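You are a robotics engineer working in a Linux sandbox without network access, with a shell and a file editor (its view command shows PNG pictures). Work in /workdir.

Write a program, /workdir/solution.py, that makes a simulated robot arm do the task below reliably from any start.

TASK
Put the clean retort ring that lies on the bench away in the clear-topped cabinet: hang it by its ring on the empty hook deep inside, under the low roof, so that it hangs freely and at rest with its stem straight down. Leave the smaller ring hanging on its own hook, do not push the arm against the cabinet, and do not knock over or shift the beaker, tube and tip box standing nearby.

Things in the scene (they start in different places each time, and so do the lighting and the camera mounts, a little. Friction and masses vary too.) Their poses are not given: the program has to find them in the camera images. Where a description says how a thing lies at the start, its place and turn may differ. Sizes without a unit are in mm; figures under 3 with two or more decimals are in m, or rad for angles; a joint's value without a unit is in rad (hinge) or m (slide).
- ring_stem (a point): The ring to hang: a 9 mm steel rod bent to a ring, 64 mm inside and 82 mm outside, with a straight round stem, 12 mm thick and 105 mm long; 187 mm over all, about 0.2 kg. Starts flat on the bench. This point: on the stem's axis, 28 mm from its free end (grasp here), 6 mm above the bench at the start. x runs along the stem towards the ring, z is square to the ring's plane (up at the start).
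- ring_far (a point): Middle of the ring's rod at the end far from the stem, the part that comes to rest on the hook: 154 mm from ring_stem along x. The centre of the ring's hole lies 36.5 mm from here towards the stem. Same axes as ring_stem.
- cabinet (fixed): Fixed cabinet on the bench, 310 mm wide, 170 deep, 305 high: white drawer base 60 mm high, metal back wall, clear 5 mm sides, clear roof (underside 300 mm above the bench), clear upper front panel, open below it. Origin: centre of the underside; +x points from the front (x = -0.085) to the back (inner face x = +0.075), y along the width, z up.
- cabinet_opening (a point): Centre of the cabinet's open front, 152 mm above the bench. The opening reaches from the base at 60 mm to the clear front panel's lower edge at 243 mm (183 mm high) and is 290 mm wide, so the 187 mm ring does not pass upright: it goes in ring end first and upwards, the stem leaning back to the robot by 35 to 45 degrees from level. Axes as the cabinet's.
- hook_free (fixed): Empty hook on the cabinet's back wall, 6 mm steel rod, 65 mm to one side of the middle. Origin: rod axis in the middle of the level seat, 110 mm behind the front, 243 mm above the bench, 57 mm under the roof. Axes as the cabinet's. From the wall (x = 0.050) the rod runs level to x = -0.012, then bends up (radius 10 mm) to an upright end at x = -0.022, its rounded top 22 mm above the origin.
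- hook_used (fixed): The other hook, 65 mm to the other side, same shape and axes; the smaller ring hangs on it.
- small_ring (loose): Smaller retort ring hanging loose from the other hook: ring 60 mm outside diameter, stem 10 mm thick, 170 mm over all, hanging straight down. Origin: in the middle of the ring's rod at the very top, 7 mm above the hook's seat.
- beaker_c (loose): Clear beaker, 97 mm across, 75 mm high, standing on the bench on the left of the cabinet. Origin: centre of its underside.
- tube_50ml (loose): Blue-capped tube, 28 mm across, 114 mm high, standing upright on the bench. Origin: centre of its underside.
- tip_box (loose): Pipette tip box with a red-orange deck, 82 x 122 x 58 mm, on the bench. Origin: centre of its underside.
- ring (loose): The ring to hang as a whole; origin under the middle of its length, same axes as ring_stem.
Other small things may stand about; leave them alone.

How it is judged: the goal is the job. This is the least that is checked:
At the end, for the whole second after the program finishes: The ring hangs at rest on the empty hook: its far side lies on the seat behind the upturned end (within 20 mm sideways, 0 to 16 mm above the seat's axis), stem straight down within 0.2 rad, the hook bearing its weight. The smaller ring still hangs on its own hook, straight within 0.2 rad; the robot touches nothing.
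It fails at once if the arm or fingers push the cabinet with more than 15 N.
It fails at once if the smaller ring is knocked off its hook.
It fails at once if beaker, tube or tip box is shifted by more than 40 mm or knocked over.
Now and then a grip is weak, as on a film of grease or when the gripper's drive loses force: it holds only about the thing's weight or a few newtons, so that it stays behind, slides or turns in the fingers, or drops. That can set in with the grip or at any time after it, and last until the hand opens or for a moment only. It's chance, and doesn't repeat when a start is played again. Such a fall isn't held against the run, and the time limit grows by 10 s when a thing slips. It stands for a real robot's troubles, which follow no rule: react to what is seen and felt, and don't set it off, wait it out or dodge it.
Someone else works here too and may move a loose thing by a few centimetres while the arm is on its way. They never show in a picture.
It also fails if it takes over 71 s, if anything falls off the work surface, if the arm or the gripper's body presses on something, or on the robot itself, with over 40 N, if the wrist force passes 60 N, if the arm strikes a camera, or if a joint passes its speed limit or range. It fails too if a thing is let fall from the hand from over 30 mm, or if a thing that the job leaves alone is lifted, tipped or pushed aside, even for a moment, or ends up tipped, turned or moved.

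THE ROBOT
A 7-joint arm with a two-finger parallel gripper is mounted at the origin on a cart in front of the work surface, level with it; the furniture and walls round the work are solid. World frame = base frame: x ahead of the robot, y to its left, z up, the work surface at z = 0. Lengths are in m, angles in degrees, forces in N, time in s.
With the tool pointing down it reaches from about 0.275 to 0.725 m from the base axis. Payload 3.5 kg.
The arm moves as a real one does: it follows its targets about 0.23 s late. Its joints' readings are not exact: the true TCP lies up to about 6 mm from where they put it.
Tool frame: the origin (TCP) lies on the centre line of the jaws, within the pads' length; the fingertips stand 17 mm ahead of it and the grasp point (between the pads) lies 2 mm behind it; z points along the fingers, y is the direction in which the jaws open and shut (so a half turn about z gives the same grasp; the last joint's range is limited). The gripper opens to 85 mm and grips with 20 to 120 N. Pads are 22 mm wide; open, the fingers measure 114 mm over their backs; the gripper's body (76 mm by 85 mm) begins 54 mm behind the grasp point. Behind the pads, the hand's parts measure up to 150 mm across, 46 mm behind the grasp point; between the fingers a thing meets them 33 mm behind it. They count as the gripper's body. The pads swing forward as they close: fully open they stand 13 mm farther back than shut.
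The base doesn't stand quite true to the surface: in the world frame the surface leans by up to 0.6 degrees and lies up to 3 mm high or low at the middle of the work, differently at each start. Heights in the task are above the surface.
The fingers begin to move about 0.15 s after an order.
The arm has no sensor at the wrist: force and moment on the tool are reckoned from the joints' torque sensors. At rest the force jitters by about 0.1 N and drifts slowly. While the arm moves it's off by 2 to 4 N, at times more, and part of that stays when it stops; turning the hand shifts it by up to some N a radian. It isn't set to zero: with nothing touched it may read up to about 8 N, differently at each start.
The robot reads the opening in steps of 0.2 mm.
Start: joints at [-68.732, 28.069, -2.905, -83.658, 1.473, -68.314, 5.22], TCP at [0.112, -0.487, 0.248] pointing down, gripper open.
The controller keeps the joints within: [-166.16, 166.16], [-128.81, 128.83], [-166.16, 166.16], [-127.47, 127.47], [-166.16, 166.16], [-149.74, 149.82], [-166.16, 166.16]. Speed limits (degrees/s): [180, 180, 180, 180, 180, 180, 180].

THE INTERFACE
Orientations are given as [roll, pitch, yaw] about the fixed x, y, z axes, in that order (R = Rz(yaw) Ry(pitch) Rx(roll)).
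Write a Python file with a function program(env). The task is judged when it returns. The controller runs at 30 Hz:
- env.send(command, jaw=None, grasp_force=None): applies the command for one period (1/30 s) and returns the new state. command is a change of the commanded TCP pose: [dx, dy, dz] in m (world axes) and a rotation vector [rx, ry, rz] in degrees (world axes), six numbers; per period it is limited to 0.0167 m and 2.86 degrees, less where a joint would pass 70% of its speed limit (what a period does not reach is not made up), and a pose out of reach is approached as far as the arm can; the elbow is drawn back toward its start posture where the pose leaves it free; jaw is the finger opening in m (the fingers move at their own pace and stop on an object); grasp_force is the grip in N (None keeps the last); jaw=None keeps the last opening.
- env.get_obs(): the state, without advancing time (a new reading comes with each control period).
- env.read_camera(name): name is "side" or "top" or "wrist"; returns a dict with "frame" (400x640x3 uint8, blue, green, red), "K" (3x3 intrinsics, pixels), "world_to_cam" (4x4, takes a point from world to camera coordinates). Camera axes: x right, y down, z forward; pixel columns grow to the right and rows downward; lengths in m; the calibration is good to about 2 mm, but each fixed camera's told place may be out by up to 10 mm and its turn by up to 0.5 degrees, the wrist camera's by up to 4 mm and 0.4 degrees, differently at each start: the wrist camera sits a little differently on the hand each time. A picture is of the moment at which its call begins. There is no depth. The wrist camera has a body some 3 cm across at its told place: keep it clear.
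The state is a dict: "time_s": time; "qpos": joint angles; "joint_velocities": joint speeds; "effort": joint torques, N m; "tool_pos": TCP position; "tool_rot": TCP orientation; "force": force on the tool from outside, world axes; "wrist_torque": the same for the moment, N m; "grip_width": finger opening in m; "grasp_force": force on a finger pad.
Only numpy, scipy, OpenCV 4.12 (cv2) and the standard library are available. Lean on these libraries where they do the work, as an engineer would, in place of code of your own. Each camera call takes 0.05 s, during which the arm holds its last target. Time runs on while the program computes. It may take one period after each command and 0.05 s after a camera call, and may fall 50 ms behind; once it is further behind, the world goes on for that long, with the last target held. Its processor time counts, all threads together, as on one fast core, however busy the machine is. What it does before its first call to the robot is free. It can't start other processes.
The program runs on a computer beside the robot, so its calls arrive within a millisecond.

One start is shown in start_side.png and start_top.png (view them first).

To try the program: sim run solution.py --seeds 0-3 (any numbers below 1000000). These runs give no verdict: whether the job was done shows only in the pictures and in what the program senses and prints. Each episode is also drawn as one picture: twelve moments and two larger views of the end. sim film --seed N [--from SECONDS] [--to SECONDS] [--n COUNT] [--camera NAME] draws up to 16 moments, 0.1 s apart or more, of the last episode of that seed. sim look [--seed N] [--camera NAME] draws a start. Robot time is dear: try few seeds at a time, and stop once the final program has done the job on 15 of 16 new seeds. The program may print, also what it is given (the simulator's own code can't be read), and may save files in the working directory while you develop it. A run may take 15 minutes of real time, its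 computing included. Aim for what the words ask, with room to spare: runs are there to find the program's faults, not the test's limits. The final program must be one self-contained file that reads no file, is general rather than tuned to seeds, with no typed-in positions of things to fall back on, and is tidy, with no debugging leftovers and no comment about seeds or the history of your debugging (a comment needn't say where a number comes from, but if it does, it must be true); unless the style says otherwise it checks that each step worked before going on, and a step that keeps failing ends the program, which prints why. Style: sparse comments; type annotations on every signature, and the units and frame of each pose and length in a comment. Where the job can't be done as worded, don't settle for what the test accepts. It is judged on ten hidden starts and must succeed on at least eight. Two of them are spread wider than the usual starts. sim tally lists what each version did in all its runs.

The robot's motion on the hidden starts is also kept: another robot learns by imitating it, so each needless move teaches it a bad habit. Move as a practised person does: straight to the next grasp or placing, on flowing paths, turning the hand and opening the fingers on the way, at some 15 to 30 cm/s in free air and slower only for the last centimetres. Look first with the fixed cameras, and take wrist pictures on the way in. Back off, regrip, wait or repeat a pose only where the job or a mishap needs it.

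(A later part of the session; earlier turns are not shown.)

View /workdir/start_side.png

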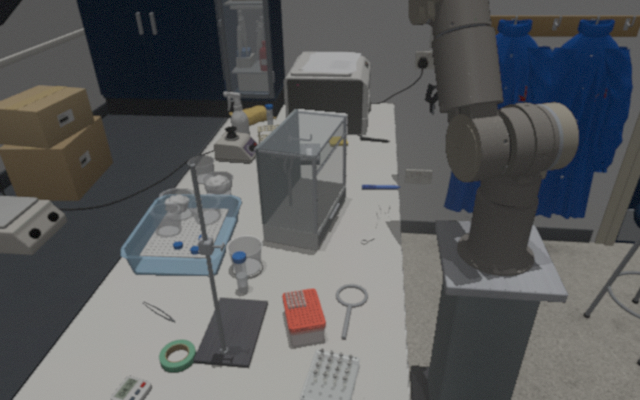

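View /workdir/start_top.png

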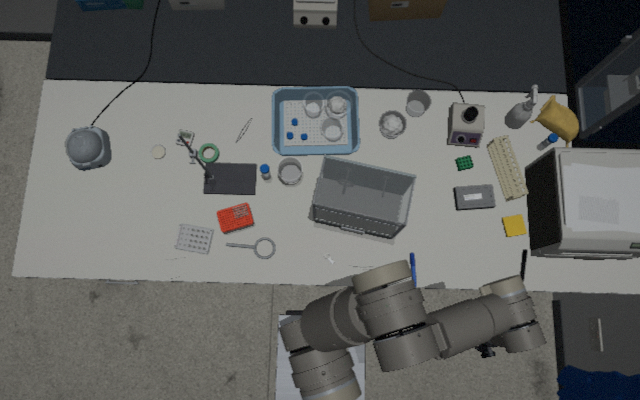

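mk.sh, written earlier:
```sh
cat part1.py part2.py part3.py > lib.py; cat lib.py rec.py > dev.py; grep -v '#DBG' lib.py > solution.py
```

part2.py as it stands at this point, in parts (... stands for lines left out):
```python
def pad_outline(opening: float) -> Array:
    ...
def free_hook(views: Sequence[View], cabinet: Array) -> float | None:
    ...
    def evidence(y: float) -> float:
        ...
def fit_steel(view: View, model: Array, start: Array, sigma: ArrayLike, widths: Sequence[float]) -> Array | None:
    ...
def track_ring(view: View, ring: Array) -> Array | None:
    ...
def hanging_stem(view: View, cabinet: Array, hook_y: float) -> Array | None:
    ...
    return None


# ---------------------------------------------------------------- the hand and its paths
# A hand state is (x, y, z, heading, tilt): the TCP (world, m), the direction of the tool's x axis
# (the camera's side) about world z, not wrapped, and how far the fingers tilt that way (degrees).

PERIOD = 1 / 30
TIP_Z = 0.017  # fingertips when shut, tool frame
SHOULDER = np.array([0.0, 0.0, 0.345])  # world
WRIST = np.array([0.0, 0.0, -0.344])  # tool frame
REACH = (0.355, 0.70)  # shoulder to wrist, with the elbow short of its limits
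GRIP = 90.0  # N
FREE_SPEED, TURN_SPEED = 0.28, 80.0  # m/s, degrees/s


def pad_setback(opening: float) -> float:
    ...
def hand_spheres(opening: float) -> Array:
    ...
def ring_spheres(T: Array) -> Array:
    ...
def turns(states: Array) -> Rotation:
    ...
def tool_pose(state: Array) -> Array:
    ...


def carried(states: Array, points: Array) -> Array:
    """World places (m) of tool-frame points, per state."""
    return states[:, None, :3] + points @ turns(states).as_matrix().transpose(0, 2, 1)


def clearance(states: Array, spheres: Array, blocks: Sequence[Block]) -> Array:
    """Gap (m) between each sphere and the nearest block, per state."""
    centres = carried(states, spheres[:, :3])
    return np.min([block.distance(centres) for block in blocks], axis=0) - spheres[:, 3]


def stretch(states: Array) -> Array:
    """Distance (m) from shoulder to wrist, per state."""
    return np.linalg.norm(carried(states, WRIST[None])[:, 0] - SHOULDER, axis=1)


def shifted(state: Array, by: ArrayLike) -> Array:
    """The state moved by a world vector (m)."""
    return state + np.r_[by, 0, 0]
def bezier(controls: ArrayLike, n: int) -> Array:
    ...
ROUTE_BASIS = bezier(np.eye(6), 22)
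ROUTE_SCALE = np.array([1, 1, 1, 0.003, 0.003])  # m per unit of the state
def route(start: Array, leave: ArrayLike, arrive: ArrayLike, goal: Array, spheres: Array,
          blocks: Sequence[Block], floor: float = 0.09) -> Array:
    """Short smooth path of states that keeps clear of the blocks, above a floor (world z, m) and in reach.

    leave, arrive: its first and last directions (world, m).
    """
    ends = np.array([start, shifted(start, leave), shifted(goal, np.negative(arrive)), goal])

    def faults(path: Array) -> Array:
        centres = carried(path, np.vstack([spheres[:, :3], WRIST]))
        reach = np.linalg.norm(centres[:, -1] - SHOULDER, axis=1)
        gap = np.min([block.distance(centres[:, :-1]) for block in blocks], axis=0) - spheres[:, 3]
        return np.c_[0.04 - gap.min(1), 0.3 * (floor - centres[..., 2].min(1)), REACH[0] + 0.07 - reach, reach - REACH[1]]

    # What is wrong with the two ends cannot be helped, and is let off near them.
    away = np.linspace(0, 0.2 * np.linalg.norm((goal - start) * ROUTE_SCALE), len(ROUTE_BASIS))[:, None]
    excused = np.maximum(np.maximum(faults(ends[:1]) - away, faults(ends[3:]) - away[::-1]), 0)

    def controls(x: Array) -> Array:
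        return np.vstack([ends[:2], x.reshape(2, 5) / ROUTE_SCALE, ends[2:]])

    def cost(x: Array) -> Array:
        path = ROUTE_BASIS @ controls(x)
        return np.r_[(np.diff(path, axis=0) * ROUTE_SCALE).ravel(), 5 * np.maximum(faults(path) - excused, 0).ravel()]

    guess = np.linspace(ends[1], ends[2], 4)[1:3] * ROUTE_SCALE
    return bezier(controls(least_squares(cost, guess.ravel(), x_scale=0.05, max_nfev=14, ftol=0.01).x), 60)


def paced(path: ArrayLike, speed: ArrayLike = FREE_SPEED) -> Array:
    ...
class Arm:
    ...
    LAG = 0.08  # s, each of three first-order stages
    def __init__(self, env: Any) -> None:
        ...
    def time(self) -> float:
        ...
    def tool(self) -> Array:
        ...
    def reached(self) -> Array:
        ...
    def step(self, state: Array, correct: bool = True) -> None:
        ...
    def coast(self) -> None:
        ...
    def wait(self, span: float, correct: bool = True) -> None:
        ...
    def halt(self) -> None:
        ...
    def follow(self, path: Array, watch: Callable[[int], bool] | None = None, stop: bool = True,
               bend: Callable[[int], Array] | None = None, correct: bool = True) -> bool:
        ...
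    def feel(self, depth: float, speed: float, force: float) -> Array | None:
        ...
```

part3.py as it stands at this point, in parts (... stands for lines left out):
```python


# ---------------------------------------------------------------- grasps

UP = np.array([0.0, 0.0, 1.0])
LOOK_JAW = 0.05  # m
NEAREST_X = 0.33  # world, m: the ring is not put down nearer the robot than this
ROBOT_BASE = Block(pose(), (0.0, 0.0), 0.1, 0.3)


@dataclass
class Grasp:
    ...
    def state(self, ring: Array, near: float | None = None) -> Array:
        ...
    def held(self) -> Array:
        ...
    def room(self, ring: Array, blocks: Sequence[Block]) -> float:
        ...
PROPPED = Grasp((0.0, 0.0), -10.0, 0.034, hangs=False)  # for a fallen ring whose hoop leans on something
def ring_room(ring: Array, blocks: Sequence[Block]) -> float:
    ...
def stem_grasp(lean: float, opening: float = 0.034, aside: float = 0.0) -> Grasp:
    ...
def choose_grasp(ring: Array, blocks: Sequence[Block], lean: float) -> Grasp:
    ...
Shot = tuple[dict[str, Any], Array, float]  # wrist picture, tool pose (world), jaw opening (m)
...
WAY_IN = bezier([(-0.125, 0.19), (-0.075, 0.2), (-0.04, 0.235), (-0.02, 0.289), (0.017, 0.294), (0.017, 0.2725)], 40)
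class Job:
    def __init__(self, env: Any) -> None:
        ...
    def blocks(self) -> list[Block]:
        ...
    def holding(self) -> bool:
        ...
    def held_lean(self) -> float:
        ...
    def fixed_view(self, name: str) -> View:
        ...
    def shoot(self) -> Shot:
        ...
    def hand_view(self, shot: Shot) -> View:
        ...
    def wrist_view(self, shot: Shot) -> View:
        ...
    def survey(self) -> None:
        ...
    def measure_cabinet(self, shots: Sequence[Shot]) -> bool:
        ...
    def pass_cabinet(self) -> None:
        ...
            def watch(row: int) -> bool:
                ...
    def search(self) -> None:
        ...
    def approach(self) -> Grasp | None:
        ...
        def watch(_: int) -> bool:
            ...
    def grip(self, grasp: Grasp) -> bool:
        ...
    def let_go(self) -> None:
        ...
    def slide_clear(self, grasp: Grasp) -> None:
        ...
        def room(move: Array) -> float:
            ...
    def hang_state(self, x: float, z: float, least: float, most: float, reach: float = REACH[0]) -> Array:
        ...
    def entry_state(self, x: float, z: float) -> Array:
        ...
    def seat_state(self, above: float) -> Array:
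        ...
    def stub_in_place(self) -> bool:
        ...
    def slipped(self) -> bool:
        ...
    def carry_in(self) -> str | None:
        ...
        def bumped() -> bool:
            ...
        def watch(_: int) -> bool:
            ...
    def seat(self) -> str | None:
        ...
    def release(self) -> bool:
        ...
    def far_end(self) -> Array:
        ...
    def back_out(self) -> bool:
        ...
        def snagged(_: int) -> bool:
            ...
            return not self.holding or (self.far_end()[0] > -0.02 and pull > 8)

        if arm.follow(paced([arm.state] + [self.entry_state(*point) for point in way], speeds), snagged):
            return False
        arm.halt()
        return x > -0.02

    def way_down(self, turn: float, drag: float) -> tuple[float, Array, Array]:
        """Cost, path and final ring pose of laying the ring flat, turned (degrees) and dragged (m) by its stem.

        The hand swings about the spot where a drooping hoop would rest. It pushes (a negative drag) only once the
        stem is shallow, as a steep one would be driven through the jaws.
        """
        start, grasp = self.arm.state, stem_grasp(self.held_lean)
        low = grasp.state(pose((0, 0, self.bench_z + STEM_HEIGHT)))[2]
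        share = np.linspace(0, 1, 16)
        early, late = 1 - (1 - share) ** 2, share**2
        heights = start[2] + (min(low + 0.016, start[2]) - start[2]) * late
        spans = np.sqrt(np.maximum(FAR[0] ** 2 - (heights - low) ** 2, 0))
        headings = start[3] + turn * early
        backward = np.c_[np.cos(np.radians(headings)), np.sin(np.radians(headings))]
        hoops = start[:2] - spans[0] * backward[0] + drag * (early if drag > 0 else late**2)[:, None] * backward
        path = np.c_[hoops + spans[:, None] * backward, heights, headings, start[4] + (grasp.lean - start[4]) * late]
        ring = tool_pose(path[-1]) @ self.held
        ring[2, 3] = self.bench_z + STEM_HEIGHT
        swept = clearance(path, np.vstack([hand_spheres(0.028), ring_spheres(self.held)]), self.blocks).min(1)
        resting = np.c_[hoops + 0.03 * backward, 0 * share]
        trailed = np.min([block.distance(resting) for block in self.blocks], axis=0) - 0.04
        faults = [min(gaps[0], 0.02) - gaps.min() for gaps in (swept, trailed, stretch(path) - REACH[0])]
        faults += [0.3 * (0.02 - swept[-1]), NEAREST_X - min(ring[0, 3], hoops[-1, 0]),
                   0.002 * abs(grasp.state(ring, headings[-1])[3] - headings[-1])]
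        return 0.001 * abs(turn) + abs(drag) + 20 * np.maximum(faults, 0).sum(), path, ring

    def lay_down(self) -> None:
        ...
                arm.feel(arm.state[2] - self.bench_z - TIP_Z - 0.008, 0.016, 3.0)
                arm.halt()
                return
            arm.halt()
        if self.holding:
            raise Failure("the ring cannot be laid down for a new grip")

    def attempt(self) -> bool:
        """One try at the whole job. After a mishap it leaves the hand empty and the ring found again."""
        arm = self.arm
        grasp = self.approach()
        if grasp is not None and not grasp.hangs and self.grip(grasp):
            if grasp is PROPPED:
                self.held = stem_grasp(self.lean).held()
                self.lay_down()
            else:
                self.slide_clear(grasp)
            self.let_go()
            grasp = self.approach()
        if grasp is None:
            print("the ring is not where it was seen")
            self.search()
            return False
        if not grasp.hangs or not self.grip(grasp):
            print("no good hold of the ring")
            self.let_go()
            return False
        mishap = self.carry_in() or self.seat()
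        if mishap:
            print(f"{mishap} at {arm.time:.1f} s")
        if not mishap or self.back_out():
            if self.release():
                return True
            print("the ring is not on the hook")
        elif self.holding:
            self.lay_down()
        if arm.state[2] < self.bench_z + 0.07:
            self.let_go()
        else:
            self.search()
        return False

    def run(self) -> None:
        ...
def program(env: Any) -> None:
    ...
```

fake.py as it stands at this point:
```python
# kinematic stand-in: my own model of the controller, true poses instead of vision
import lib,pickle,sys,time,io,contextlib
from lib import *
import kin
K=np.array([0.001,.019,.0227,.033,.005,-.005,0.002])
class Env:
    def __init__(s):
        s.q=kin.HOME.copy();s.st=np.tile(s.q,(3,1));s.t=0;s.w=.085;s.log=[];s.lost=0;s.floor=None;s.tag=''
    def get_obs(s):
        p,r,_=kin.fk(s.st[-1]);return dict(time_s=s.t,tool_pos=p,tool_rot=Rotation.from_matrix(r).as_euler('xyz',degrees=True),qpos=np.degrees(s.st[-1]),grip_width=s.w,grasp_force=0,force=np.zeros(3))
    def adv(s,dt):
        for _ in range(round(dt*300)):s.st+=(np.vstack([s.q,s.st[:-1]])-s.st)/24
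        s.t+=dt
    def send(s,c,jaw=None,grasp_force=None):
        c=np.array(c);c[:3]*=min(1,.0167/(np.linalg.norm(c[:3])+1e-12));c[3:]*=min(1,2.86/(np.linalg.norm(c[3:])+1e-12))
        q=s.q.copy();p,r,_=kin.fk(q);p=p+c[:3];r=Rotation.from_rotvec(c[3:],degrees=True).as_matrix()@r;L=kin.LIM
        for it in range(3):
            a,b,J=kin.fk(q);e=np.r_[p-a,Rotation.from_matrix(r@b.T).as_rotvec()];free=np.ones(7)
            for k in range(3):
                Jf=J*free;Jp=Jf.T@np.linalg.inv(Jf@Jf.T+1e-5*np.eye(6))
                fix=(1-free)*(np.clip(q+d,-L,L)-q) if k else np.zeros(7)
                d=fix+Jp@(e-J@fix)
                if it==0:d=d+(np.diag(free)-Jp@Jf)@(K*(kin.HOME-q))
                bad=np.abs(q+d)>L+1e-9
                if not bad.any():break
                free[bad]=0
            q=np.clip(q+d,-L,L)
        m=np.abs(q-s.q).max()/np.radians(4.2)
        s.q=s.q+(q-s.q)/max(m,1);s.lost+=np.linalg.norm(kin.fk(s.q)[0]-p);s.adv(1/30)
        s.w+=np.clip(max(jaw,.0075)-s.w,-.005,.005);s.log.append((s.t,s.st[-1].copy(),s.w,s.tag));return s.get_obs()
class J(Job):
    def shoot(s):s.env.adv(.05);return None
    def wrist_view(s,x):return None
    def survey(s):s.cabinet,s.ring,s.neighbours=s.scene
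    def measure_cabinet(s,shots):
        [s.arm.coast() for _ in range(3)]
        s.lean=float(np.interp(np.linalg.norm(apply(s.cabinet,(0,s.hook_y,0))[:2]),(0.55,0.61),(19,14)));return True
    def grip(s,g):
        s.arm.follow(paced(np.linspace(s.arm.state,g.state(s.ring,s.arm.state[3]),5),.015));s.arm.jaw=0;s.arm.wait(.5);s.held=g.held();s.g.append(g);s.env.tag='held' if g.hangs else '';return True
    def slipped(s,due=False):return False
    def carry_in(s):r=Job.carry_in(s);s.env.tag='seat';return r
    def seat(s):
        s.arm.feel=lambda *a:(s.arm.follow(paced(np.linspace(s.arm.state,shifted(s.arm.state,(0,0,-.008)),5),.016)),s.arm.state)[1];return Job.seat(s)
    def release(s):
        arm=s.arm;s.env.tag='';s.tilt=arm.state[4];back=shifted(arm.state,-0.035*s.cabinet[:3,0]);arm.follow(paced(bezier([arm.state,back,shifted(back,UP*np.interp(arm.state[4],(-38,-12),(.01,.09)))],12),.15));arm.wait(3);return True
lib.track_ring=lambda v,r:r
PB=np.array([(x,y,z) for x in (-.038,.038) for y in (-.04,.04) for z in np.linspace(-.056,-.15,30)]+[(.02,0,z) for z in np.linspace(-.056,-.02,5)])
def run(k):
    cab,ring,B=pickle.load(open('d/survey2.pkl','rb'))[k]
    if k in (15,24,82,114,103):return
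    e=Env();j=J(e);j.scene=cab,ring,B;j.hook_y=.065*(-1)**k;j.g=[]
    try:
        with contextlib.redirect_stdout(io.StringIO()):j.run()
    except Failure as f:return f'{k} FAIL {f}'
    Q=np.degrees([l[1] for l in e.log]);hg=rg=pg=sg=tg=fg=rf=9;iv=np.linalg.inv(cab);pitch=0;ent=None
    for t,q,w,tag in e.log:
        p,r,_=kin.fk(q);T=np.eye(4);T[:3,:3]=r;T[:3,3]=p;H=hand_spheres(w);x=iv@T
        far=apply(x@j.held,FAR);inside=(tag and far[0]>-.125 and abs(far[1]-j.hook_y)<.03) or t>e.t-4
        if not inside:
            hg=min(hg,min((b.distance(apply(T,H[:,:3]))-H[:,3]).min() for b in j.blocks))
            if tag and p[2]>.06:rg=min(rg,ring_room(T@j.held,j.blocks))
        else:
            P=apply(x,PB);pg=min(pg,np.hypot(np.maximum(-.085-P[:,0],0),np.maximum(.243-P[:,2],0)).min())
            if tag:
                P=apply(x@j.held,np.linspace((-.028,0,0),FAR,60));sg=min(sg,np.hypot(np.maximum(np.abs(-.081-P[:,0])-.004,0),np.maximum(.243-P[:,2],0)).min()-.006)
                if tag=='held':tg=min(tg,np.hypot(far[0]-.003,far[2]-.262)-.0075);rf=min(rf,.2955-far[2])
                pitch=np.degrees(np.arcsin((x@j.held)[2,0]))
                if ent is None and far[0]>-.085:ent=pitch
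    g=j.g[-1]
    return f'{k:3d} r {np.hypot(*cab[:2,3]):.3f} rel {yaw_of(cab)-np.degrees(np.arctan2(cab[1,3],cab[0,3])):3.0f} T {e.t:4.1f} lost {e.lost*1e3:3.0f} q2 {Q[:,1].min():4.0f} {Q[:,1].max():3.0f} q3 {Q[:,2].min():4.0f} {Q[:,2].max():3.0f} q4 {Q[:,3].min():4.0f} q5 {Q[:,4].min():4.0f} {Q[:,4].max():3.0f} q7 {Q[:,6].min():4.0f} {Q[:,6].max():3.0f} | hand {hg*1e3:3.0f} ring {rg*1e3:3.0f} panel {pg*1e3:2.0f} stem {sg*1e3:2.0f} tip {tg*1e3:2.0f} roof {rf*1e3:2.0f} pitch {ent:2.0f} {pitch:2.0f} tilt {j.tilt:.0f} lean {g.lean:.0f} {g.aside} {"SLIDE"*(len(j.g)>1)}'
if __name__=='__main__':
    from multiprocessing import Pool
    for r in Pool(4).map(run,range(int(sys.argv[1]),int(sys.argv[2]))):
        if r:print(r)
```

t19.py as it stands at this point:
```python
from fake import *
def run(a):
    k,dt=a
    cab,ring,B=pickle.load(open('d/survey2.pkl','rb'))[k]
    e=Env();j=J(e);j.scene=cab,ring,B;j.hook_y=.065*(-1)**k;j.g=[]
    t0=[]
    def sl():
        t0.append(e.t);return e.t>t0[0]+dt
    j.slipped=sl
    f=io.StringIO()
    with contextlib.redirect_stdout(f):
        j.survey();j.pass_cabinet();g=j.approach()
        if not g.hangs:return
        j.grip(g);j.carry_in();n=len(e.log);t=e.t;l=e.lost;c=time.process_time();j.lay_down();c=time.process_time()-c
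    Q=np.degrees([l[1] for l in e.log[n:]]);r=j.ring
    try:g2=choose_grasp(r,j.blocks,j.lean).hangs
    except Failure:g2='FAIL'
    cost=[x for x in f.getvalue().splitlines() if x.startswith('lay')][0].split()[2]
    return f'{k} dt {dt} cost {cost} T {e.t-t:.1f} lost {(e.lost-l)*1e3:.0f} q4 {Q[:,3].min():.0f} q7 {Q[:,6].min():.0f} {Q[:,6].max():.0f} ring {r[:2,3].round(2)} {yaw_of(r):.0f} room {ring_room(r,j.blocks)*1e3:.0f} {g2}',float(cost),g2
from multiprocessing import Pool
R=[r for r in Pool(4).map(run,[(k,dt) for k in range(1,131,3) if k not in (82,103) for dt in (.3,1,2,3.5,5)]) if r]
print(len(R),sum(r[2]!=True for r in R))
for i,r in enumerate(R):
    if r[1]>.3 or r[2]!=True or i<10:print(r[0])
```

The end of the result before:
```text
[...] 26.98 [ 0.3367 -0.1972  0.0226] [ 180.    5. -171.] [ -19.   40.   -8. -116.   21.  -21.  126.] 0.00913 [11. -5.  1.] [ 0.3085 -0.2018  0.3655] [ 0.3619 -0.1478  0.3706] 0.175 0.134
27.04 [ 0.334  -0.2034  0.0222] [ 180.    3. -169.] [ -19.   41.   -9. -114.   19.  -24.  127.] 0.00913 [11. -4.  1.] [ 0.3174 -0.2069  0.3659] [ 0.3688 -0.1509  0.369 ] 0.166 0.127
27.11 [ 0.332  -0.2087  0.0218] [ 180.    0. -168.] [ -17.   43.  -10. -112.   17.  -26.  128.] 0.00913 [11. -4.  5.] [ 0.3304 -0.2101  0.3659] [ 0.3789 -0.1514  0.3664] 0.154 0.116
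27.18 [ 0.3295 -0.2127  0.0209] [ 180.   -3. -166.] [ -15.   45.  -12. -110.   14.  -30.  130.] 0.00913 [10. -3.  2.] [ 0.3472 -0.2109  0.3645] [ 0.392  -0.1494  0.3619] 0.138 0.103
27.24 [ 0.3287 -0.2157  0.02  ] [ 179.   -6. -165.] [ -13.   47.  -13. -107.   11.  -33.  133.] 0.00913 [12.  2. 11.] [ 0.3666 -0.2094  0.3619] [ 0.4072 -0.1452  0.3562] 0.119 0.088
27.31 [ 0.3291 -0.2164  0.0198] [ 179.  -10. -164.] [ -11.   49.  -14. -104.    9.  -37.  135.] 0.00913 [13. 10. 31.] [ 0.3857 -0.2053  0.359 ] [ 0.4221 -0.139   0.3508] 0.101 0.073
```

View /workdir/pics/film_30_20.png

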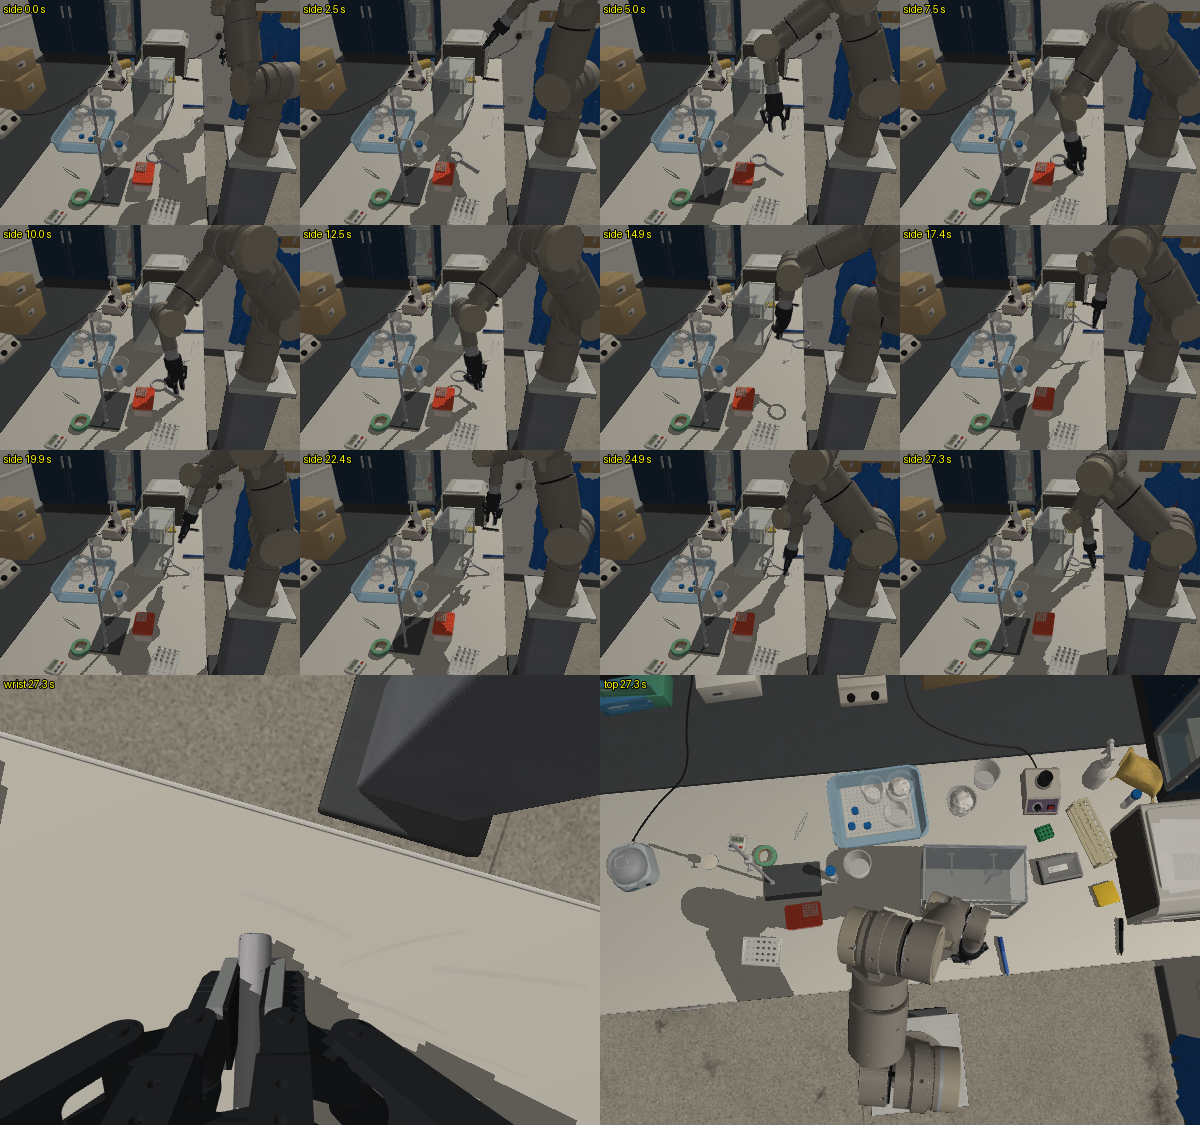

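```bash
cd /workdir && python3 - <<'E'
s=open('part2.py').read()
a=s.index("def clearance("); b=s.index("def stretch(")
s=s[:a]+'''def clearance(states: Array, spheres: Array, blocks: Sequence[Block]) -> Array:
    """Least gap (m), per state, between the blocks and the spheres or the housing on the left of the arm's wrist."""
    centres = carried(states, np.vstack([spheres[:, :3], WRIST]))
    left = np.cross(UP, centres[:, -1])
    centres[:, -1] += 0.08 * left / np.linalg.norm(left, axis=1, keepdims=True)
    return (np.min([block.distance(centres) for block in blocks], axis=0) - np.r_[spheres[:, 3], 0.105]).min(1)


'''+s[b:]
s=s.replace('''        centres = carried(path, np.vstack([spheres[:, :3], WRIST]))
        reach = np.linalg.norm(centres[:, -1] - SHOULDER, axis=1)
        gap = np.min([block.distance(centres[:, :-1]) for block in blocks], axis=0) - spheres[:, 3]
        return np.c_[0.04 - gap.min(1), 0.3 * (floor - centres[..., 2].min(1)), REACH[0] + 0.07 - reach, reach - REACH[1]]
''','''        lowest, reach = carried(path, spheres[:, :3])[..., 2].min(1), stretch(path)
        return np.c_[0.04 - clearance(path, spheres, blocks), 0.3 * (0.09 - lowest),
                     REACH[0] + 0.07 - reach, reach - REACH[1]]
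''')
s=s.replace('''          blocks: Sequence[Block], floor: float = 0.09) -> Array:
    """Short smooth path of states that keeps clear of the blocks, above a floor (world z, m) and in reach.
''','''          blocks: Sequence[Block]) -> Array:
    """Short smooth path of states that keeps clear of the blocks, well above the bench and in reach.
''')
s=s.replace("PERIOD = 1 / 30\n","PERIOD = 1 / 30\nUP = np.array([0.0, 0.0, 1.0])\n")
open('part2.py','w').write(s)
s=open('part3.py').read()
s=s.replace("UP = np.array([0.0, 0.0, 1.0])\n","")
s=s.replace('''        swept = clearance(path, np.vstack([hand_spheres(0.028), ring_spheres(self.held)]), self.blocks).min(1)
''','''        hand, level = (clearance(path, spheres, self.blocks) for spheres in (hand_spheres(0.028), ring_spheres(self.held)))
''')
s=s.replace('''        faults = [min(gaps[0], 0.02) - gaps.min() for gaps in (swept, trailed, stretch(path) - REACH[0])]
        faults += [0.3 * (0.02 - swept[-1]), NEAREST_X''','''        faults = [min(gaps[0], 0.02) - gaps.min() for gaps in (level, trailed, stretch(path) - REACH[0])]
        faults += [5 * (min(hand[0], 0.015) - hand.min()), 0.3 * (0.02 - min(hand[-1], level[-1])), NEAREST_X''')
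open('part3.py','w').write(s)
s=open('fake.py').read()
s=s.replace("    g=j.g[-1]\n","    g=j.g[-1]\n    w1=housing(e.log,j.blocks)\n").replace("| hand {","| w1 {w1} hand {")
s=s.replace("def run(k):","def housing(log,blocks):\n    F=[kin.fk(l[1],True) for l in log[::2]];W=np.array([f[3][5]+.0761*f[5][4]@(0,1,0) for f in F]);return round(1e3*(min(b.distance(W).min() for b in blocks[1:])-.095))\ndef run(k):")
open('fake.py','w').write(s)
s=open('t19.py').read()
s=s.replace("{g2}',float(cost),g2","w1 {w1} {g2}',float(cost),g2 if w1>10 else 'W'").replace("    try:g2=","    w1=housing(e.log[n:],j.blocks)\n    try:g2=")
open('t19.py','w').write(s)
E
sh mk.sh; export OMP_NUM_THREADS=1 OPENBLAS_NUM_THREADS=1; python3 fake.py 1 131 > f.log; grep -cE "SLIDE" f.log; grep FAIL f.log; awk '{for(i=1;i<NF;i++) if($i=="w1" && $(i+1)<60) print}' f.log; python3 t19.py
cat > t21.py <<'E'
from fake import *
def run(k):
    cab,ring,B=pickle.load(open('d/survey2.pkl','rb'))[k]
    e=Env();j=J(e);j.scene=cab,ring,B;j.hook_y=.065*(-1)**k;j.g=[]
    f=io.StringIO()
    with contextlib.redirect_stdout(f):
        j.survey();j.pass_cabinet();j.ring=cab@pose((-.085-.125,j.hook_y,.006))
        try:
            g=j.approach()
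            if g is not PROPPED:return f'{k} not propped {g}'
        except Failure as x:return f'{k} {x}'
        j.grip(g);j.held=stem_grasp(j.lean).held();l=e.lost;j.lay_down();j.let_go();r=j.ring.copy()
        try:g2=j.approach().hangs
        except Failure:g2='FAIL'
    cost=[x for x in f.getvalue().splitlines() if x.startswith('lay')][0].split()[2]
    return f'{k} cost {cost} lost {(e.lost-l)*1e3:.0f} ring {r[:2,3].round(2)} {yaw_of(r):.0f} room {ring_room(r,j.blocks)*1e3:.0f} w1 {housing(e.log,j.blocks)} {g2}'
from multiprocessing import Pool
print(*Pool(4).map(run,range(1,60,3)),sep='\n')
E
python3 t21.py
```

```text
13
175 29
1 dt 0.3 cost 0.0 T 1.3 lost 0 q4 -94 q7 109 114 ring [0.56 0.13] 118 room 71 w1 178 True
1 dt 1 cost 0.0 T 2.6 lost 0 q4 -102 q7 123 127 ring [0.46 0.01] 81 room 67 w1 102 True
1 dt 2 cost 0.107 T 2.7 lost 0 q4 -111 q7 113 131 ring [ 0.33 -0.22] 48 room 71 w1 33 True
1 dt 3.5 cost 1.674 T 3.8 lost 0 q4 -113 q7 100 124 ring [ 0.27 -0.3 ] 17 room -5 w1 29 False
1 dt 5 cost 0.788 T 4.4 lost 0 q4 -110 q7 128 148 ring [ 0.3  -0.22] -3 room 33 w1 10 False
4 dt 0.3 cost 0.04 T 1.7 lost 0 q4 -106 q7 144 152 ring [0.36 0.21] 90 room 43 w1 206 True
4 dt 1 cost 0.02 T 2.8 lost 0 q4 -114 q7 132 151 ring [0.35 0.06] 76 room 108 w1 221 True
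4 dt 2 cost 0.134 T 3.8 lost 0 q4 -116 q7 89 162 ring [ 0.33 -0.24] 77 room 50 w1 40 True
4 dt 3.5 cost 1.711 T 4.4 lost 0 q4 -117 q7 105 157 ring [ 0.26 -0.23] 31 room 76 w1 25 True
4 dt 5 cost 2.086 T 4.4 lost 0 q4 -115 q7 155 166 ring [ 0.3  -0.04] -29 room 52 w1 -2 True
16 dt 5 cost 0.46 T 4.1 lost 0 q4 -114 q7 117 157 ring [ 0.33 -0.17] 25 room 41 w1 15 True
19 dt 2 cost 0.53 T 5.2 lost 0 q4 -115 q7 82 162 ring [ 0.43 -0.15] 82 room 71 w1 35 True
19 dt 3.5 cost 0.456 T 4.1 lost 0 q4 -110 q7 156 166 ring [ 0.34 -0.11] -38 room 36 w1 -9 True
19 dt 5 cost 0.73 T 4.4 lost 0 q4 -108 q7 158 166 ring [ 0.33 -0.09] -38 room 52 w1 4 True
22 dt 3.5 cost 2.005 T 4.4 lost 0 q4 -116 q7 104 154 ring [ 0.26 -0.24] 31 room 48 w1 11 True
22 dt 5 cost 2.362 T 4.8 lost 0 q4 -117 q7 97 153 ring [ 0.24 -0.27] 31 room 28 w1 16 True
31 dt 5 cost 0.317 T 2.4 lost 0 q4 -103 q7 95 145 ring [ 0.32 -0.23] -9 room 12 w1 3 True
37 dt 3.5 cost 3.279 T 3.3 lost 0 q4 -115 q7 115 143 ring [ 0.24 -0.26] -12 room -10 w1 -1 False
37 dt 5 cost 2.665 T 4.3 lost 0 q4 -114 q7 123 143 ring [ 0.23 -0.26] -12 room -8 w1 5 False
40 dt 5 cost 0.433 T 4.1 lost 0 q4 -105 q7 166 166 ring [ 0.35 -0.1 ] -27 room 21 w1 -1 True
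43 dt 5 cost 0.853 T 3.3 lost 0 q4 -105 q7 92 157 ring [ 0.31 -0.24] -23 room -7 w1 17 False
46 dt 5 cost 0.975 T 3.0 lost 0 q4 -107 q7 126 166 ring [ 0.34 -0.11] -29 room 31 w1 -14 False
49 dt 5 cost 0.623 T 3.0 lost 0 q4 -106 q7 131 166 ring [ 0.31 -0.08] -32 room 73 w1 23 True
52 dt 5 cost 0.422 T 3.2 lost 0 q4 -106 q7 154 166 ring [ 0.4  -0.08] -18 room 13 w1 -8 False
58 dt 3.5 cost 0.662 T 4.0 lost 0 q4 -116 q7 107 166 ring [ 0.34 -0.12] 48 room 56 w1 29 True
58 dt 5 cost 0.788 T 4.1 lost 0 q4 -108 q7 166 166 ring [0.35 0.01] -12 room 18 w1 -4 True
61 dt 2 cost 0.379 T 2.6 lost 0 q4 -111 q7 118 130 ring [ 0.31 -0.27] 19 room 44 w1 25 True
61 dt 3.5 cost 0.322 T 3.8 lost 0 q4 -110 q7 130 166 ring [ 0.33 -0.19] -32 room 36 w1 8 True
61 dt 5 cost 0.216 T 4.3 lost 0 q4 -108 q7 139 166 ring [ 0.33 -0.17] -32 room 49 w1 4 True
64 dt 3.5 cost 0.632 T 4.1 lost 0 q4 -113 q7 160 166 ring [ 0.33 -0.1 ] -12 room 35 w1 11 True
64 dt 5 cost 0.452 T 4.5 lost 0 q4 -112 q7 113 161 ring [ 0.33 -0.23] 28 room 40 w1 7 False
67 dt 2 cost 0.835 T 4.9 lost 0 q4 -114 q7 84 146 ring [ 0.33 -0.23] 64 room 48 w1 18 True
67 dt 3.5 cost 3.34 T 4.0 lost 0 q4 -118 q7 129 166 ring [ 0.24 -0.21] -41 room -12 w1 1 False
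67 dt 5 cost 2.913 T 6.0 lost 0 q4 -107 q7 54 134 ring [ 0.33 -0.62] 79 room 49 w1 -28 False
70 dt 3.5 cost 1.204 T 3.5 lost 0 q4 -117 q7 122 147 ring [ 0.3  -0.16] 3 room 57 w1 8 True
70 dt 5 cost 0.75 T 4.8 lost 0 q4 -106 q7 87 132 ring [ 0.31 -0.31] 43 room -9 w1 17 False
73 dt 3.5 cost 2.57 T 3.2 lost 0 q4 -112 q7 87 118 ring [ 0.25 -0.36] 17 room -14 w1 16 False
73 dt 5 cost 1.83 T 4.4 lost 0 q4 -110 q7 120 160 ring [ 0.29 -0.21] -23 room -5 w1 -1 False
79 dt 5 cost 1.709 T 4.8 lost 0 q4 -119 q7 122 143 ring [ 0.32 -0.06] 25 room 33 w1 13 True
88 dt 3.5 cost 0.76 T 4.2 lost 0 q4 -108 q7 166 166 ring [ 0.35 -0.05] -18 room 22 w1 0 True
88 dt 5 cost 0.767 T 4.0 lost 0 q4 -109 q7 166 166 ring [ 0.35 -0.05] -18 room 18 w1 -4 True
94 dt 5 cost 0.332 T 3.5 lost 0 q4 -112 q7 141 157 ring [ 0.34 -0.1 ] 5 room 31 w1 15 True
97 dt 5 cost 1.456 T 3.5 lost 0 q4 -109 q7 103 124 ring [ 0.27 -0.25] 14 room 22 w1 7 True
106 dt 5 cost 0.344 T 4.5 lost 0 q4 -113 q7 118 165 ring [ 0.34 -0.18] 28 room 40 w1 12 True
109 dt 5 cost 0.574 T 4.4 lost 0 q4 -117 q7 45 134 ring [ 0.4  -0.19] 121 room 40 w1 40 True
112 dt 3.5 cost 0.492 T 4.2 lost 0 q4 -114 q7 86 166 ring [ 0.36 -0.13] 79 room 58 w1 30 True
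112 dt 5 cost 2.64 T 4.0 lost 0 q4 -112 q7 166 166 ring [ 0.3  -0.02] -21 room 18 w1 -29 False
115 dt 3.5 cost 1.135 T 4.0 lost 0 q4 -116 q7 120 141 ring [ 0.29 -0.21] 11 room 50 w1 12 True
115 dt 5 cost 1.205 T 4.4 lost 0 q4 -113 q7 121 145 ring [ 0.29 -0.22] 11 room 52 w1 12 True
118 dt 5 cost 0.014 T 3.4 lost 0 q4 -105 q7 160 166 ring [ 0.4  -0.07] -18 room 21 w1 -2 True
121 dt 5 cost 1.486 T 3.6 lost 0 q4 -109 q7 96 125 ring [ 0.27 -0.29] 11 room -3 w1 24 True
124 dt 3.5 cost 0.509 T 4.1 lost 0 q4 -116 q7 116 162 ring [ 0.32 -0.18] 28 room 42 w1 13 True
124 dt 5 cost 0.688 T 4.5 lost 0 q4 -114 q7 113 162 ring [ 0.32 -0.21] 28 room 40 w1 7 True
127 dt 3.5 cost 1.318 T 3.4 lost 0 q4 -114 q7 98 124 ring [ 0.28 -0.3 ] 17 room 15 w1 27 True
127 dt 5 cost 0.69 T 4.3 lost 0 q4 -109 q7 130 148 ring [ 0.3  -0.21] -3 room 55 w1 11 False
130 dt 3.5 cost 1.154 T 3.9 lost 0 q4 -116 q7 115 138 ring [ 0.29 -0.21] 14 room 66 w1 23 True
130 dt 5 cost 0.784 T 4.3 lost 0 q4 -112 q7 120 144 ring [ 0.3  -0.22] 14 room 52 w1 12 True
1 cost 2.274 lost 0 ring [ 0.3  -0.22] -3 room 33 w1 14 False
4 cost 1.284 lost 0 ring [ 0.31 -0.02] -29 room 47 w1 3 True
7 cost 1.515 lost 0 ring [ 0.31 -0.12] -35 room 48 w1 5 True
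10 cost 0.23 lost 0 ring [ 0.35 -0.16] 8 room 48 w1 29 True
13 cost 1.589 lost 0 ring [ 0.32 -0.18] -32 room 40 w1 4 True
16 cost 1.084 lost 0 ring [ 0.31 -0.06] -15 room 57 w1 37 True
19 cost 1.326 lost 0 ring [ 0.3  -0.15] -18 room 57 w1 32 True
22 cost 1.636 lost 0 ring [ 0.29 -0.04] -29 room 46 w1 -2 True
25 cost 0.763 lost 0 ring [ 0.32 -0.14] -29 room 104 w1 57 True
28 cost 0.137 lost 0 ring [0.37 0.21] -55 room 25 w1 49 True
31 cost 1.014 lost 0 ring [ 0.35 -0.15] -29 room 48 w1 5 True
34 cost 0.19 lost 0 ring [ 0.34 -0.16] -9 room 57 w1 28 True
37 cost 4.141 lost 0 ring [ 0.17 -0.35] 8 room -8 w1 47 False
40 cost 0.965 lost 0 ring [ 0.32 -0.08] -27 room 57 w1 38 True
43 not propped Grasp(spot=(0.03, 0.0), lean=-10.0, opening=0.028, aside=0.0, hangs=False)
46 cost 1.04 lost 0 ring [ 0.32 -0.08] -29 room 48 w1 10 True
49 cost 0.805 lost 0 ring [ 0.34 -0.05] -32 room 48 w1 5 True
52 cost 0.347 lost 0 ring [ 0.35 -0.15] 2 room 48 w1 33 True
55 cost 2.373 lost 0 ring [ 0.27 -0.1 ] -9 room 55 w1 12 True
58 cost 1.101 lost 0 ring [0.31 0.02] -12 room 57 w1 38 True
```

```bash
cd /workdir && python3 - <<'E'
s=open('part3.py').read()
a=s.index("    def way_down("); b=s.index("    def attempt(")
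s=s[:a]+'''    def way_down(self, turn: float, slide: float, back: float) -> tuple[float, Array, Array]:
        """Shortfall of room (m), path and final ring pose for laying the ring flat on the bench.

        The hand turns (degrees) about the spot where a drooping hoop would rest and draws back (world x, m). Only
        once the stem is shallow does it slide the ring hoop first (m): a steep one would be driven through the jaws.
        """
        def ramp(first: float, last: float) -> Array:
            return 0.5 - 0.5 * np.cos(np.pi * np.clip((np.linspace(0, 1, 30) - first) / (last - first), 0, 1))

        start, grasp = self.arm.state, stem_grasp(self.held_lean)
        low = grasp.state(pose((0, 0, self.bench_z + STEM_HEIGHT)))[2]
        high = start[2] - low
        shallow = 0.065 if slide > 0 else min(high, 0.065)
        heights = high + (shallow - high) * ramp(0.1, 0.5) + (min(shallow, 0.016) - shallow) * ramp(0.7, 1)
        spans = np.sqrt(np.maximum(FAR[0] ** 2 - heights**2, 0))[:, None]
        headings = start[3] + turn * ramp(0, 0.45)
        forward = -np.c_[np.cos(np.radians(headings)), np.sin(np.radians(headings))]
        slid = slide * (ramp(0.3, 0.9) if slide > 0 else ramp(0, 0.45))
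        hoops = start[:2] + spans[0] * forward[0] + slid[:, None] * forward - np.outer(ramp(0, 0.45), (back, 0))
        path = np.c_[hoops - spans * forward, low + heights, headings, start[4] + (grasp.lean - start[4]) * ramp(0.4, 1)]
        ring = tool_pose(path[-1]) @ self.held
        ring[2, 3] = self.bench_z + STEM_HEIGHT
        hand, level = (clearance(path, part, self.blocks) for part in (hand_spheres(0.028), ring_spheres(self.held)))
        drooped = np.min([block.distance(np.c_[hoops - 0.03 * forward, 0 * slid]) for block in self.blocks], axis=0) - 0.04
        faults = [min(gaps[0], 0.02) - gaps.min() for gaps in (level, drooped, stretch(path) - REACH[0])]
        faults += [5 * (min(hand[0], 0.012) - hand.min()), 0.3 * (0.02 - min(hand[-1], level[-1])),
                   3 * (NEAREST_X - min(ring[0, 3], hoops[-1, 0])),
                   0.002 * abs(grasp.state(ring, headings[-1])[3] - headings[-1])]
        return float(np.maximum(faults, 0).sum()), path, ring

    def lay_down(self) -> None:
        """Lay a ring that has moved in the jaws flat on the nearest clear piece of bench."""
        arm = self.arm
        options = sorted((0.001 * abs(turn) + abs(slide) + back, turn, slide, back) for turn in range(-120, 121, 20)
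                         for slide in (-0.15, -0.09, -0.04, 0.0, 0.08, 0.16, 0.26, 0.38) for back in (0.0, 0.05, 0.11))
        for tries in range(3):
            least = np.inf
            for effort, *option in options[tries:]:
                if effort > least:
                    break
                shortfall, way, ring = self.way_down(*option)
                if effort + 30 * shortfall < least:
                    least, path, self.ring = effort + 30 * shortfall, way, ring
                    chosen = option, round(shortfall, 3)  #DBG
            print("lay", arm.time, round(least, 3), chosen)  #DBG
            arm.grip, rest = GRIP / 2, arm.obs["force"]

            def hindered(_: int) -> bool:
                push = arm.obs["force"] - rest
                return not self.holding or max(np.hypot(push[0], push[1]), push[2]) > 15

            if arm.follow(paced(path, np.interp(np.linspace(0, 1, len(path)), (0.7, 1), (0.16, 0.06))), hindered):
                arm.wait(0.15)
                arm.feel(arm.state[2] - self.bench_z - TIP_Z - 0.008, 0.016, 3.0)
                arm.halt()
                return
            arm.halt()
            if not self.holding:
                return
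        raise Failure("the ring cannot be laid down for a new grip")

'''+s[b:]
open('part3.py','w').write(s)
s=open('t19.py').read()
s=s.replace("[0].split()[2]","[0].split(maxsplit=2)[2]").replace("float(cost)","float(cost.split()[0])").replace("r[1]>.3 ","r[1]>.8 ").replace(" T {e.t-t:.1f}"," T {e.t-t:.1f} cpu {c:.2f}").replace("w1>10","w1>0")
open('t19.py','w').write(s)
E
sed -i 's/\[0\].split()\[2\]/[0].split(maxsplit=2)[2]/' t21.py
sh mk.sh; export OMP_NUM_THREADS=1 OPENBLAS_NUM_THREADS=1; python3 t19.py; python3 t21.py
```

```text
175 7
1 dt 0.3 cost 0.0 ([0, 0.0, 0.0], 0.0) T 1.3 cpu 0.04 lost 0 q4 -94 q7 109 114 ring [0.56 0.13] 118 room 71 w1 178 True
1 dt 1 cost 0.0 ([0, 0.0, 0.0], 0.0) T 2.1 cpu 0.07 lost 0 q4 -103 q7 123 127 ring [0.46 0.01] 81 room 67 w1 102 True
1 dt 2 cost 0.11 ([60, 0.0, 0.05], 0.0) T 2.7 cpu 0.16 lost 0 q4 -112 q7 76 131 ring [ 0.37 -0.26] 88 room 21 w1 41 True
1 dt 3.5 cost 0.37 ([100, 0.16, 0.11], 0.0) T 4.0 cpu 0.66 lost 0 q4 -113 q7 44 116 ring [ 0.39 -0.22] 97 room 51 w1 36 True
1 dt 5 cost 0.412 ([60, 0.08, 0.11], 0.005) T 3.9 cpu 0.67 lost 0 q4 -103 q7 55 131 ring [ 0.34 -0.29] 57 room -7 w1 13 False
4 dt 0.3 cost 0.04 ([0, -0.04, 0.0], 0.0) T 1.6 cpu 0.06 lost 0 q4 -106 q7 144 152 ring [0.36 0.21] 90 room 43 w1 206 True
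4 dt 1 cost 0.02 ([20, 0.0, 0.0], 0.0) T 2.3 cpu 0.08 lost 0 q4 -115 q7 133 151 ring [0.35 0.06] 76 room 108 w1 221 True
4 dt 2 cost 0.18 ([100, 0.08, 0.0], 0.0) T 3.6 cpu 0.32 lost 0 q4 -118 q7 69 162 ring [ 0.37 -0.16] 97 room 101 w1 57 True
4 dt 3.5 cost 0.368 ([80, 0.08, 0.05], 0.005) T 3.8 cpu 0.64 lost 0 q4 -116 q7 52 157 ring [ 0.36 -0.2 ] 71 room 60 w1 13 True
4 dt 5 cost 0.824 ([80, 0.08, 0.11], 0.018) T 4.0 cpu 0.80 lost 0 q4 -115 q7 48 155 ring [ 0.33 -0.2 ] 71 room 82 w1 30 True
31 dt 5 cost 1.018 ([60, 0.16, 0.11], 0.023) T 3.5 cpu 0.79 lost 0 q4 -104 q7 54 102 ring [ 0.37 -0.25] 51 room 36 w1 14 True
37 dt 3.5 cost 1.373 ([80, 0.38, 0.11], 0.027) T 5.1 cpu 0.83 lost 0 q4 -113 q7 47 119 ring [ 0.4  -0.09] 68 room 72 w1 48 True
37 dt 5 cost 1.274 ([80, 0.26, 0.11], 0.027) T 4.8 cpu 0.81 lost 0 q4 -110 q7 45 126 ring [ 0.35 -0.2 ] 68 room 50 w1 7 True
40 dt 5 cost 0.999 ([80, 0.08, 0.11], 0.024) T 4.0 cpu 0.79 lost 0 q4 -114 q7 53 166 ring [ 0.33 -0.23] 53 room 51 w1 39 True
52 dt 5 cost 0.824 ([60, 0.0, 0.05], 0.024) T 3.3 cpu 0.77 lost 0 q4 -112 q7 70 154 ring [ 0.38 -0.23] 42 room 41 w1 13 True
58 dt 3.5 cost 1.472 ([80, 0.0, 0.0], 0.046) T 3.5 cpu 0.78 lost 0 q4 -119 q7 62 166 ring [ 0.39 -0.15] 68 room 45 w1 9 True
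58 dt 5 cost 1.653 ([100, 0.38, 0.11], 0.035) T 5.6 cpu 0.84 lost 0 q4 -115 q7 48 166 ring [0.4  0.21] 88 room 33 w1 38 True
61 dt 3.5 cost 0.871 ([60, 0.16, 0.11], 0.018) T 4.2 cpu 0.82 lost 0 q4 -108 q7 54 130 ring [ 0.35 -0.26] 48 room 40 w1 25 True
61 dt 5 cost 1.305 ([80, 0.16, 0.11], 0.032) T 4.3 cpu 0.81 lost 0 q4 -100 q7 54 139 ring [ 0.39 -0.27] 68 room 26 w1 22 True
67 dt 2 cost 1.226 ([80, 0.26, 0.0], 0.03) T 4.3 cpu 0.80 lost 0 q4 -114 q7 68 146 ring [ 0.36 -0.17] 64 room 54 w1 40 True
67 dt 3.5 cost 0.934 ([80, 0.38, 0.11], 0.012) T 5.5 cpu 0.84 lost 0 q4 -114 q7 42 129 ring [ 0.36 -0.12] 59 room 85 w1 68 True
67 dt 5 cost 0.813 ([80, 0.26, 0.11], 0.012) T 4.9 cpu 0.81 lost 0 q4 -108 q7 46 134 ring [ 0.33 -0.23] 59 room 45 w1 6 True
73 dt 3.5 cost 2.038 ([100, 0.16, 0.11], 0.056) T 4.0 cpu 0.82 lost 0 q4 -112 q7 41 96 ring [ 0.38 -0.28] 97 room -13 w1 19 False
73 dt 5 cost 1.343 ([80, -0.15, 0.05], 0.035) T 4.6 cpu 0.87 lost 14 q4 -98 q7 52 121 ring [ 0.35 -0.58] 77 room 102 w1 31 False
79 dt 5 cost 2.677 ([60, 0.38, 0.0], 0.075) T 5.1 cpu 0.76 lost 0 q4 -124 q7 86 140 ring [0.37 0.12] 65 room 111 w1 121 True
85 dt 3.5 cost 1.67 ([100, 0.16, 0.05], 0.045) T 4.1 cpu 0.71 lost 0 q4 -101 q7 52 131 ring [ 0.44 -0.28] 88 room 30 w1 26 True
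85 dt 5 cost 0.953 ([20, -0.04, 0.0], 0.03) T 3.5 cpu 0.68 lost 0 q4 -108 q7 86 140 ring [ 0.33 -0.32] 8 room -14 w1 13 False
88 dt 3.5 cost 0.914 ([100, -0.04, 0.11], 0.022) T 4.2 cpu 0.79 lost 0 q4 -113 q7 44 166 ring [ 0.35 -0.28] 82 room -8 w1 14 False
88 dt 5 cost 1.338 ([100, -0.04, 0.11], 0.036) T 4.2 cpu 0.79 lost 0 q4 -115 q7 45 166 ring [ 0.36 -0.29] 82 room -10 w1 12 False
94 dt 5 cost 0.869 ([80, 0.16, 0.05], 0.019) T 3.9 cpu 0.81 lost 0 q4 -115 q7 59 157 ring [ 0.45 -0.08] 65 room 27 w1 25 True
97 dt 3.5 cost 0.961 ([80, 0.0, 0.0], 0.029) T 3.4 cpu 0.81 lost 0 q4 -111 q7 31 99 ring [ 0.4  -0.25] 120 room 25 w1 21 True
106 dt 5 cost 0.518 ([100, -0.04, 0.11], 0.009) T 4.2 cpu 0.85 lost 0 q4 -113 q7 47 165 ring [ 0.39 -0.29] 88 room 1 w1 14 False
109 dt 5 cost 1.286 ([100, -0.04, 0.0], 0.038) T 3.6 cpu 0.91 lost 0 q4 -116 q7 51 134 ring [ 0.36 -0.24] 101 room 41 w1 27 True
112 dt 3.5 cost 1.679 ([80, 0.08, 0.0], 0.051) T 3.5 cpu 0.97 lost 0 q4 -120 q7 75 166 ring [ 0.34 -0.1 ] 59 room 46 w1 22 True
112 dt 5 cost 2.086 ([100, 0.16, 0.11], 0.057) T 4.5 cpu 0.96 lost 0 q4 -120 q7 43 166 ring [ 0.33 -0.06] 79 room 108 w1 43 True
118 dt 5 cost 0.847 ([60, 0.0, 0.05], 0.025) T 3.3 cpu 0.87 lost 0 q4 -114 q7 71 160 ring [ 0.38 -0.22] 42 room 49 w1 22 True
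124 dt 5 cost 0.894 ([80, 0.08, 0.11], 0.021) T 4.0 cpu 0.92 lost 0 q4 -116 q7 51 162 ring [ 0.35 -0.19] 68 room 81 w1 37 True
1 cost 3.248 ([100, 0.26, 0.11], 0.093) lost 0 ring [ 0.42 -0.13] 97 room 78 w1 31 True
4 cost 1.048 ([80, 0.16, 0.11], 0.023) lost 0 ring [ 0.41 -0.13] 71 room 18 w1 16 True
7 cost 3.715 ([100, 0.26, 0.11], 0.108) lost 0 ring [ 0.41 -0.16] 85 room 74 w1 37 True
10 cost 0.384 ([60, -0.04, 0.11], 0.006) lost 0 ring [ 0.36 -0.27] 48 room 23 w1 42 True
13 cost 2.818 ([-40, 0.0, 0.11], 0.089) lost 1 ring [ 0.32 -0.18] -52 room 5 w1 5 True
16 cost 1.667 ([60, 0.0, 0.11], 0.05) lost 0 ring [ 0.33 -0.23] 45 room 53 w1 26 True
19 cost 2.342 ([-20, -0.04, 0.05], 0.074) lost 1 ring [ 0.33 -0.11] -38 room 48 w1 17 True
22 cost 1.046 ([80, 0.16, 0.11], 0.023) lost 0 ring [ 0.4  -0.15] 71 room 18 w1 16 True
25 cost 0.458 ([80, -0.15, 0.11], 0.004) lost 0 ring [ 0.37 -0.57] 71 room 117 w1 34 True
28 cost 0.146 ([-40, -0.04, 0.05], 0.001) lost 0 ring [0.35 0.17] -55 room 35 w1 35 True
31 cost 2.538 ([0, -0.09, 0.0], 0.082) lost 0 ring [ 0.32 -0.23] -9 room 11 w1 20 True
34 cost 0.46 ([40, 0.0, 0.11], 0.01) lost 0 ring [ 0.34 -0.28] 31 room 22 w1 34 True
37 cost 2.857 ([100, -0.15, 0.11], 0.083) lost 3 ring [ 0.35 -0.61] 88 room 83 w1 22 False
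40 cost 3.096 ([0, -0.04, 0.0], 0.102) lost 0 ring [ 0.36 -0.11] -27 room 7 w1 -2 False
43 not propped Grasp(spot=(0.03, 0.0), lean=-10.0, opening=0.028, aside=0.0, hangs=False)
46 cost 1.997 ([80, 0.16, 0.11], 0.055) lost 0 ring [ 0.43 -0.19] 71 room 17 w1 8 True
49 cost 2.307 ([100, 0.16, 0.11], 0.065) lost 0 ring [ 0.44 -0.18] 88 room 58 w1 27 True
52 cost 0.681 ([60, -0.04, 0.11], 0.016) lost 0 ring [ 0.34 -0.28] 42 room 20 w1 41 True
55 cost 2.245 ([100, 0.26, 0.11], 0.059) lost 0 ring [ 0.4  -0.03] 91 room 77 w1 36 True
58 cost 1.238 ([60, 0.0, 0.11], 0.036) lost 1 ring [ 0.34 -0.14] 48 room 55 w1 33 True
```

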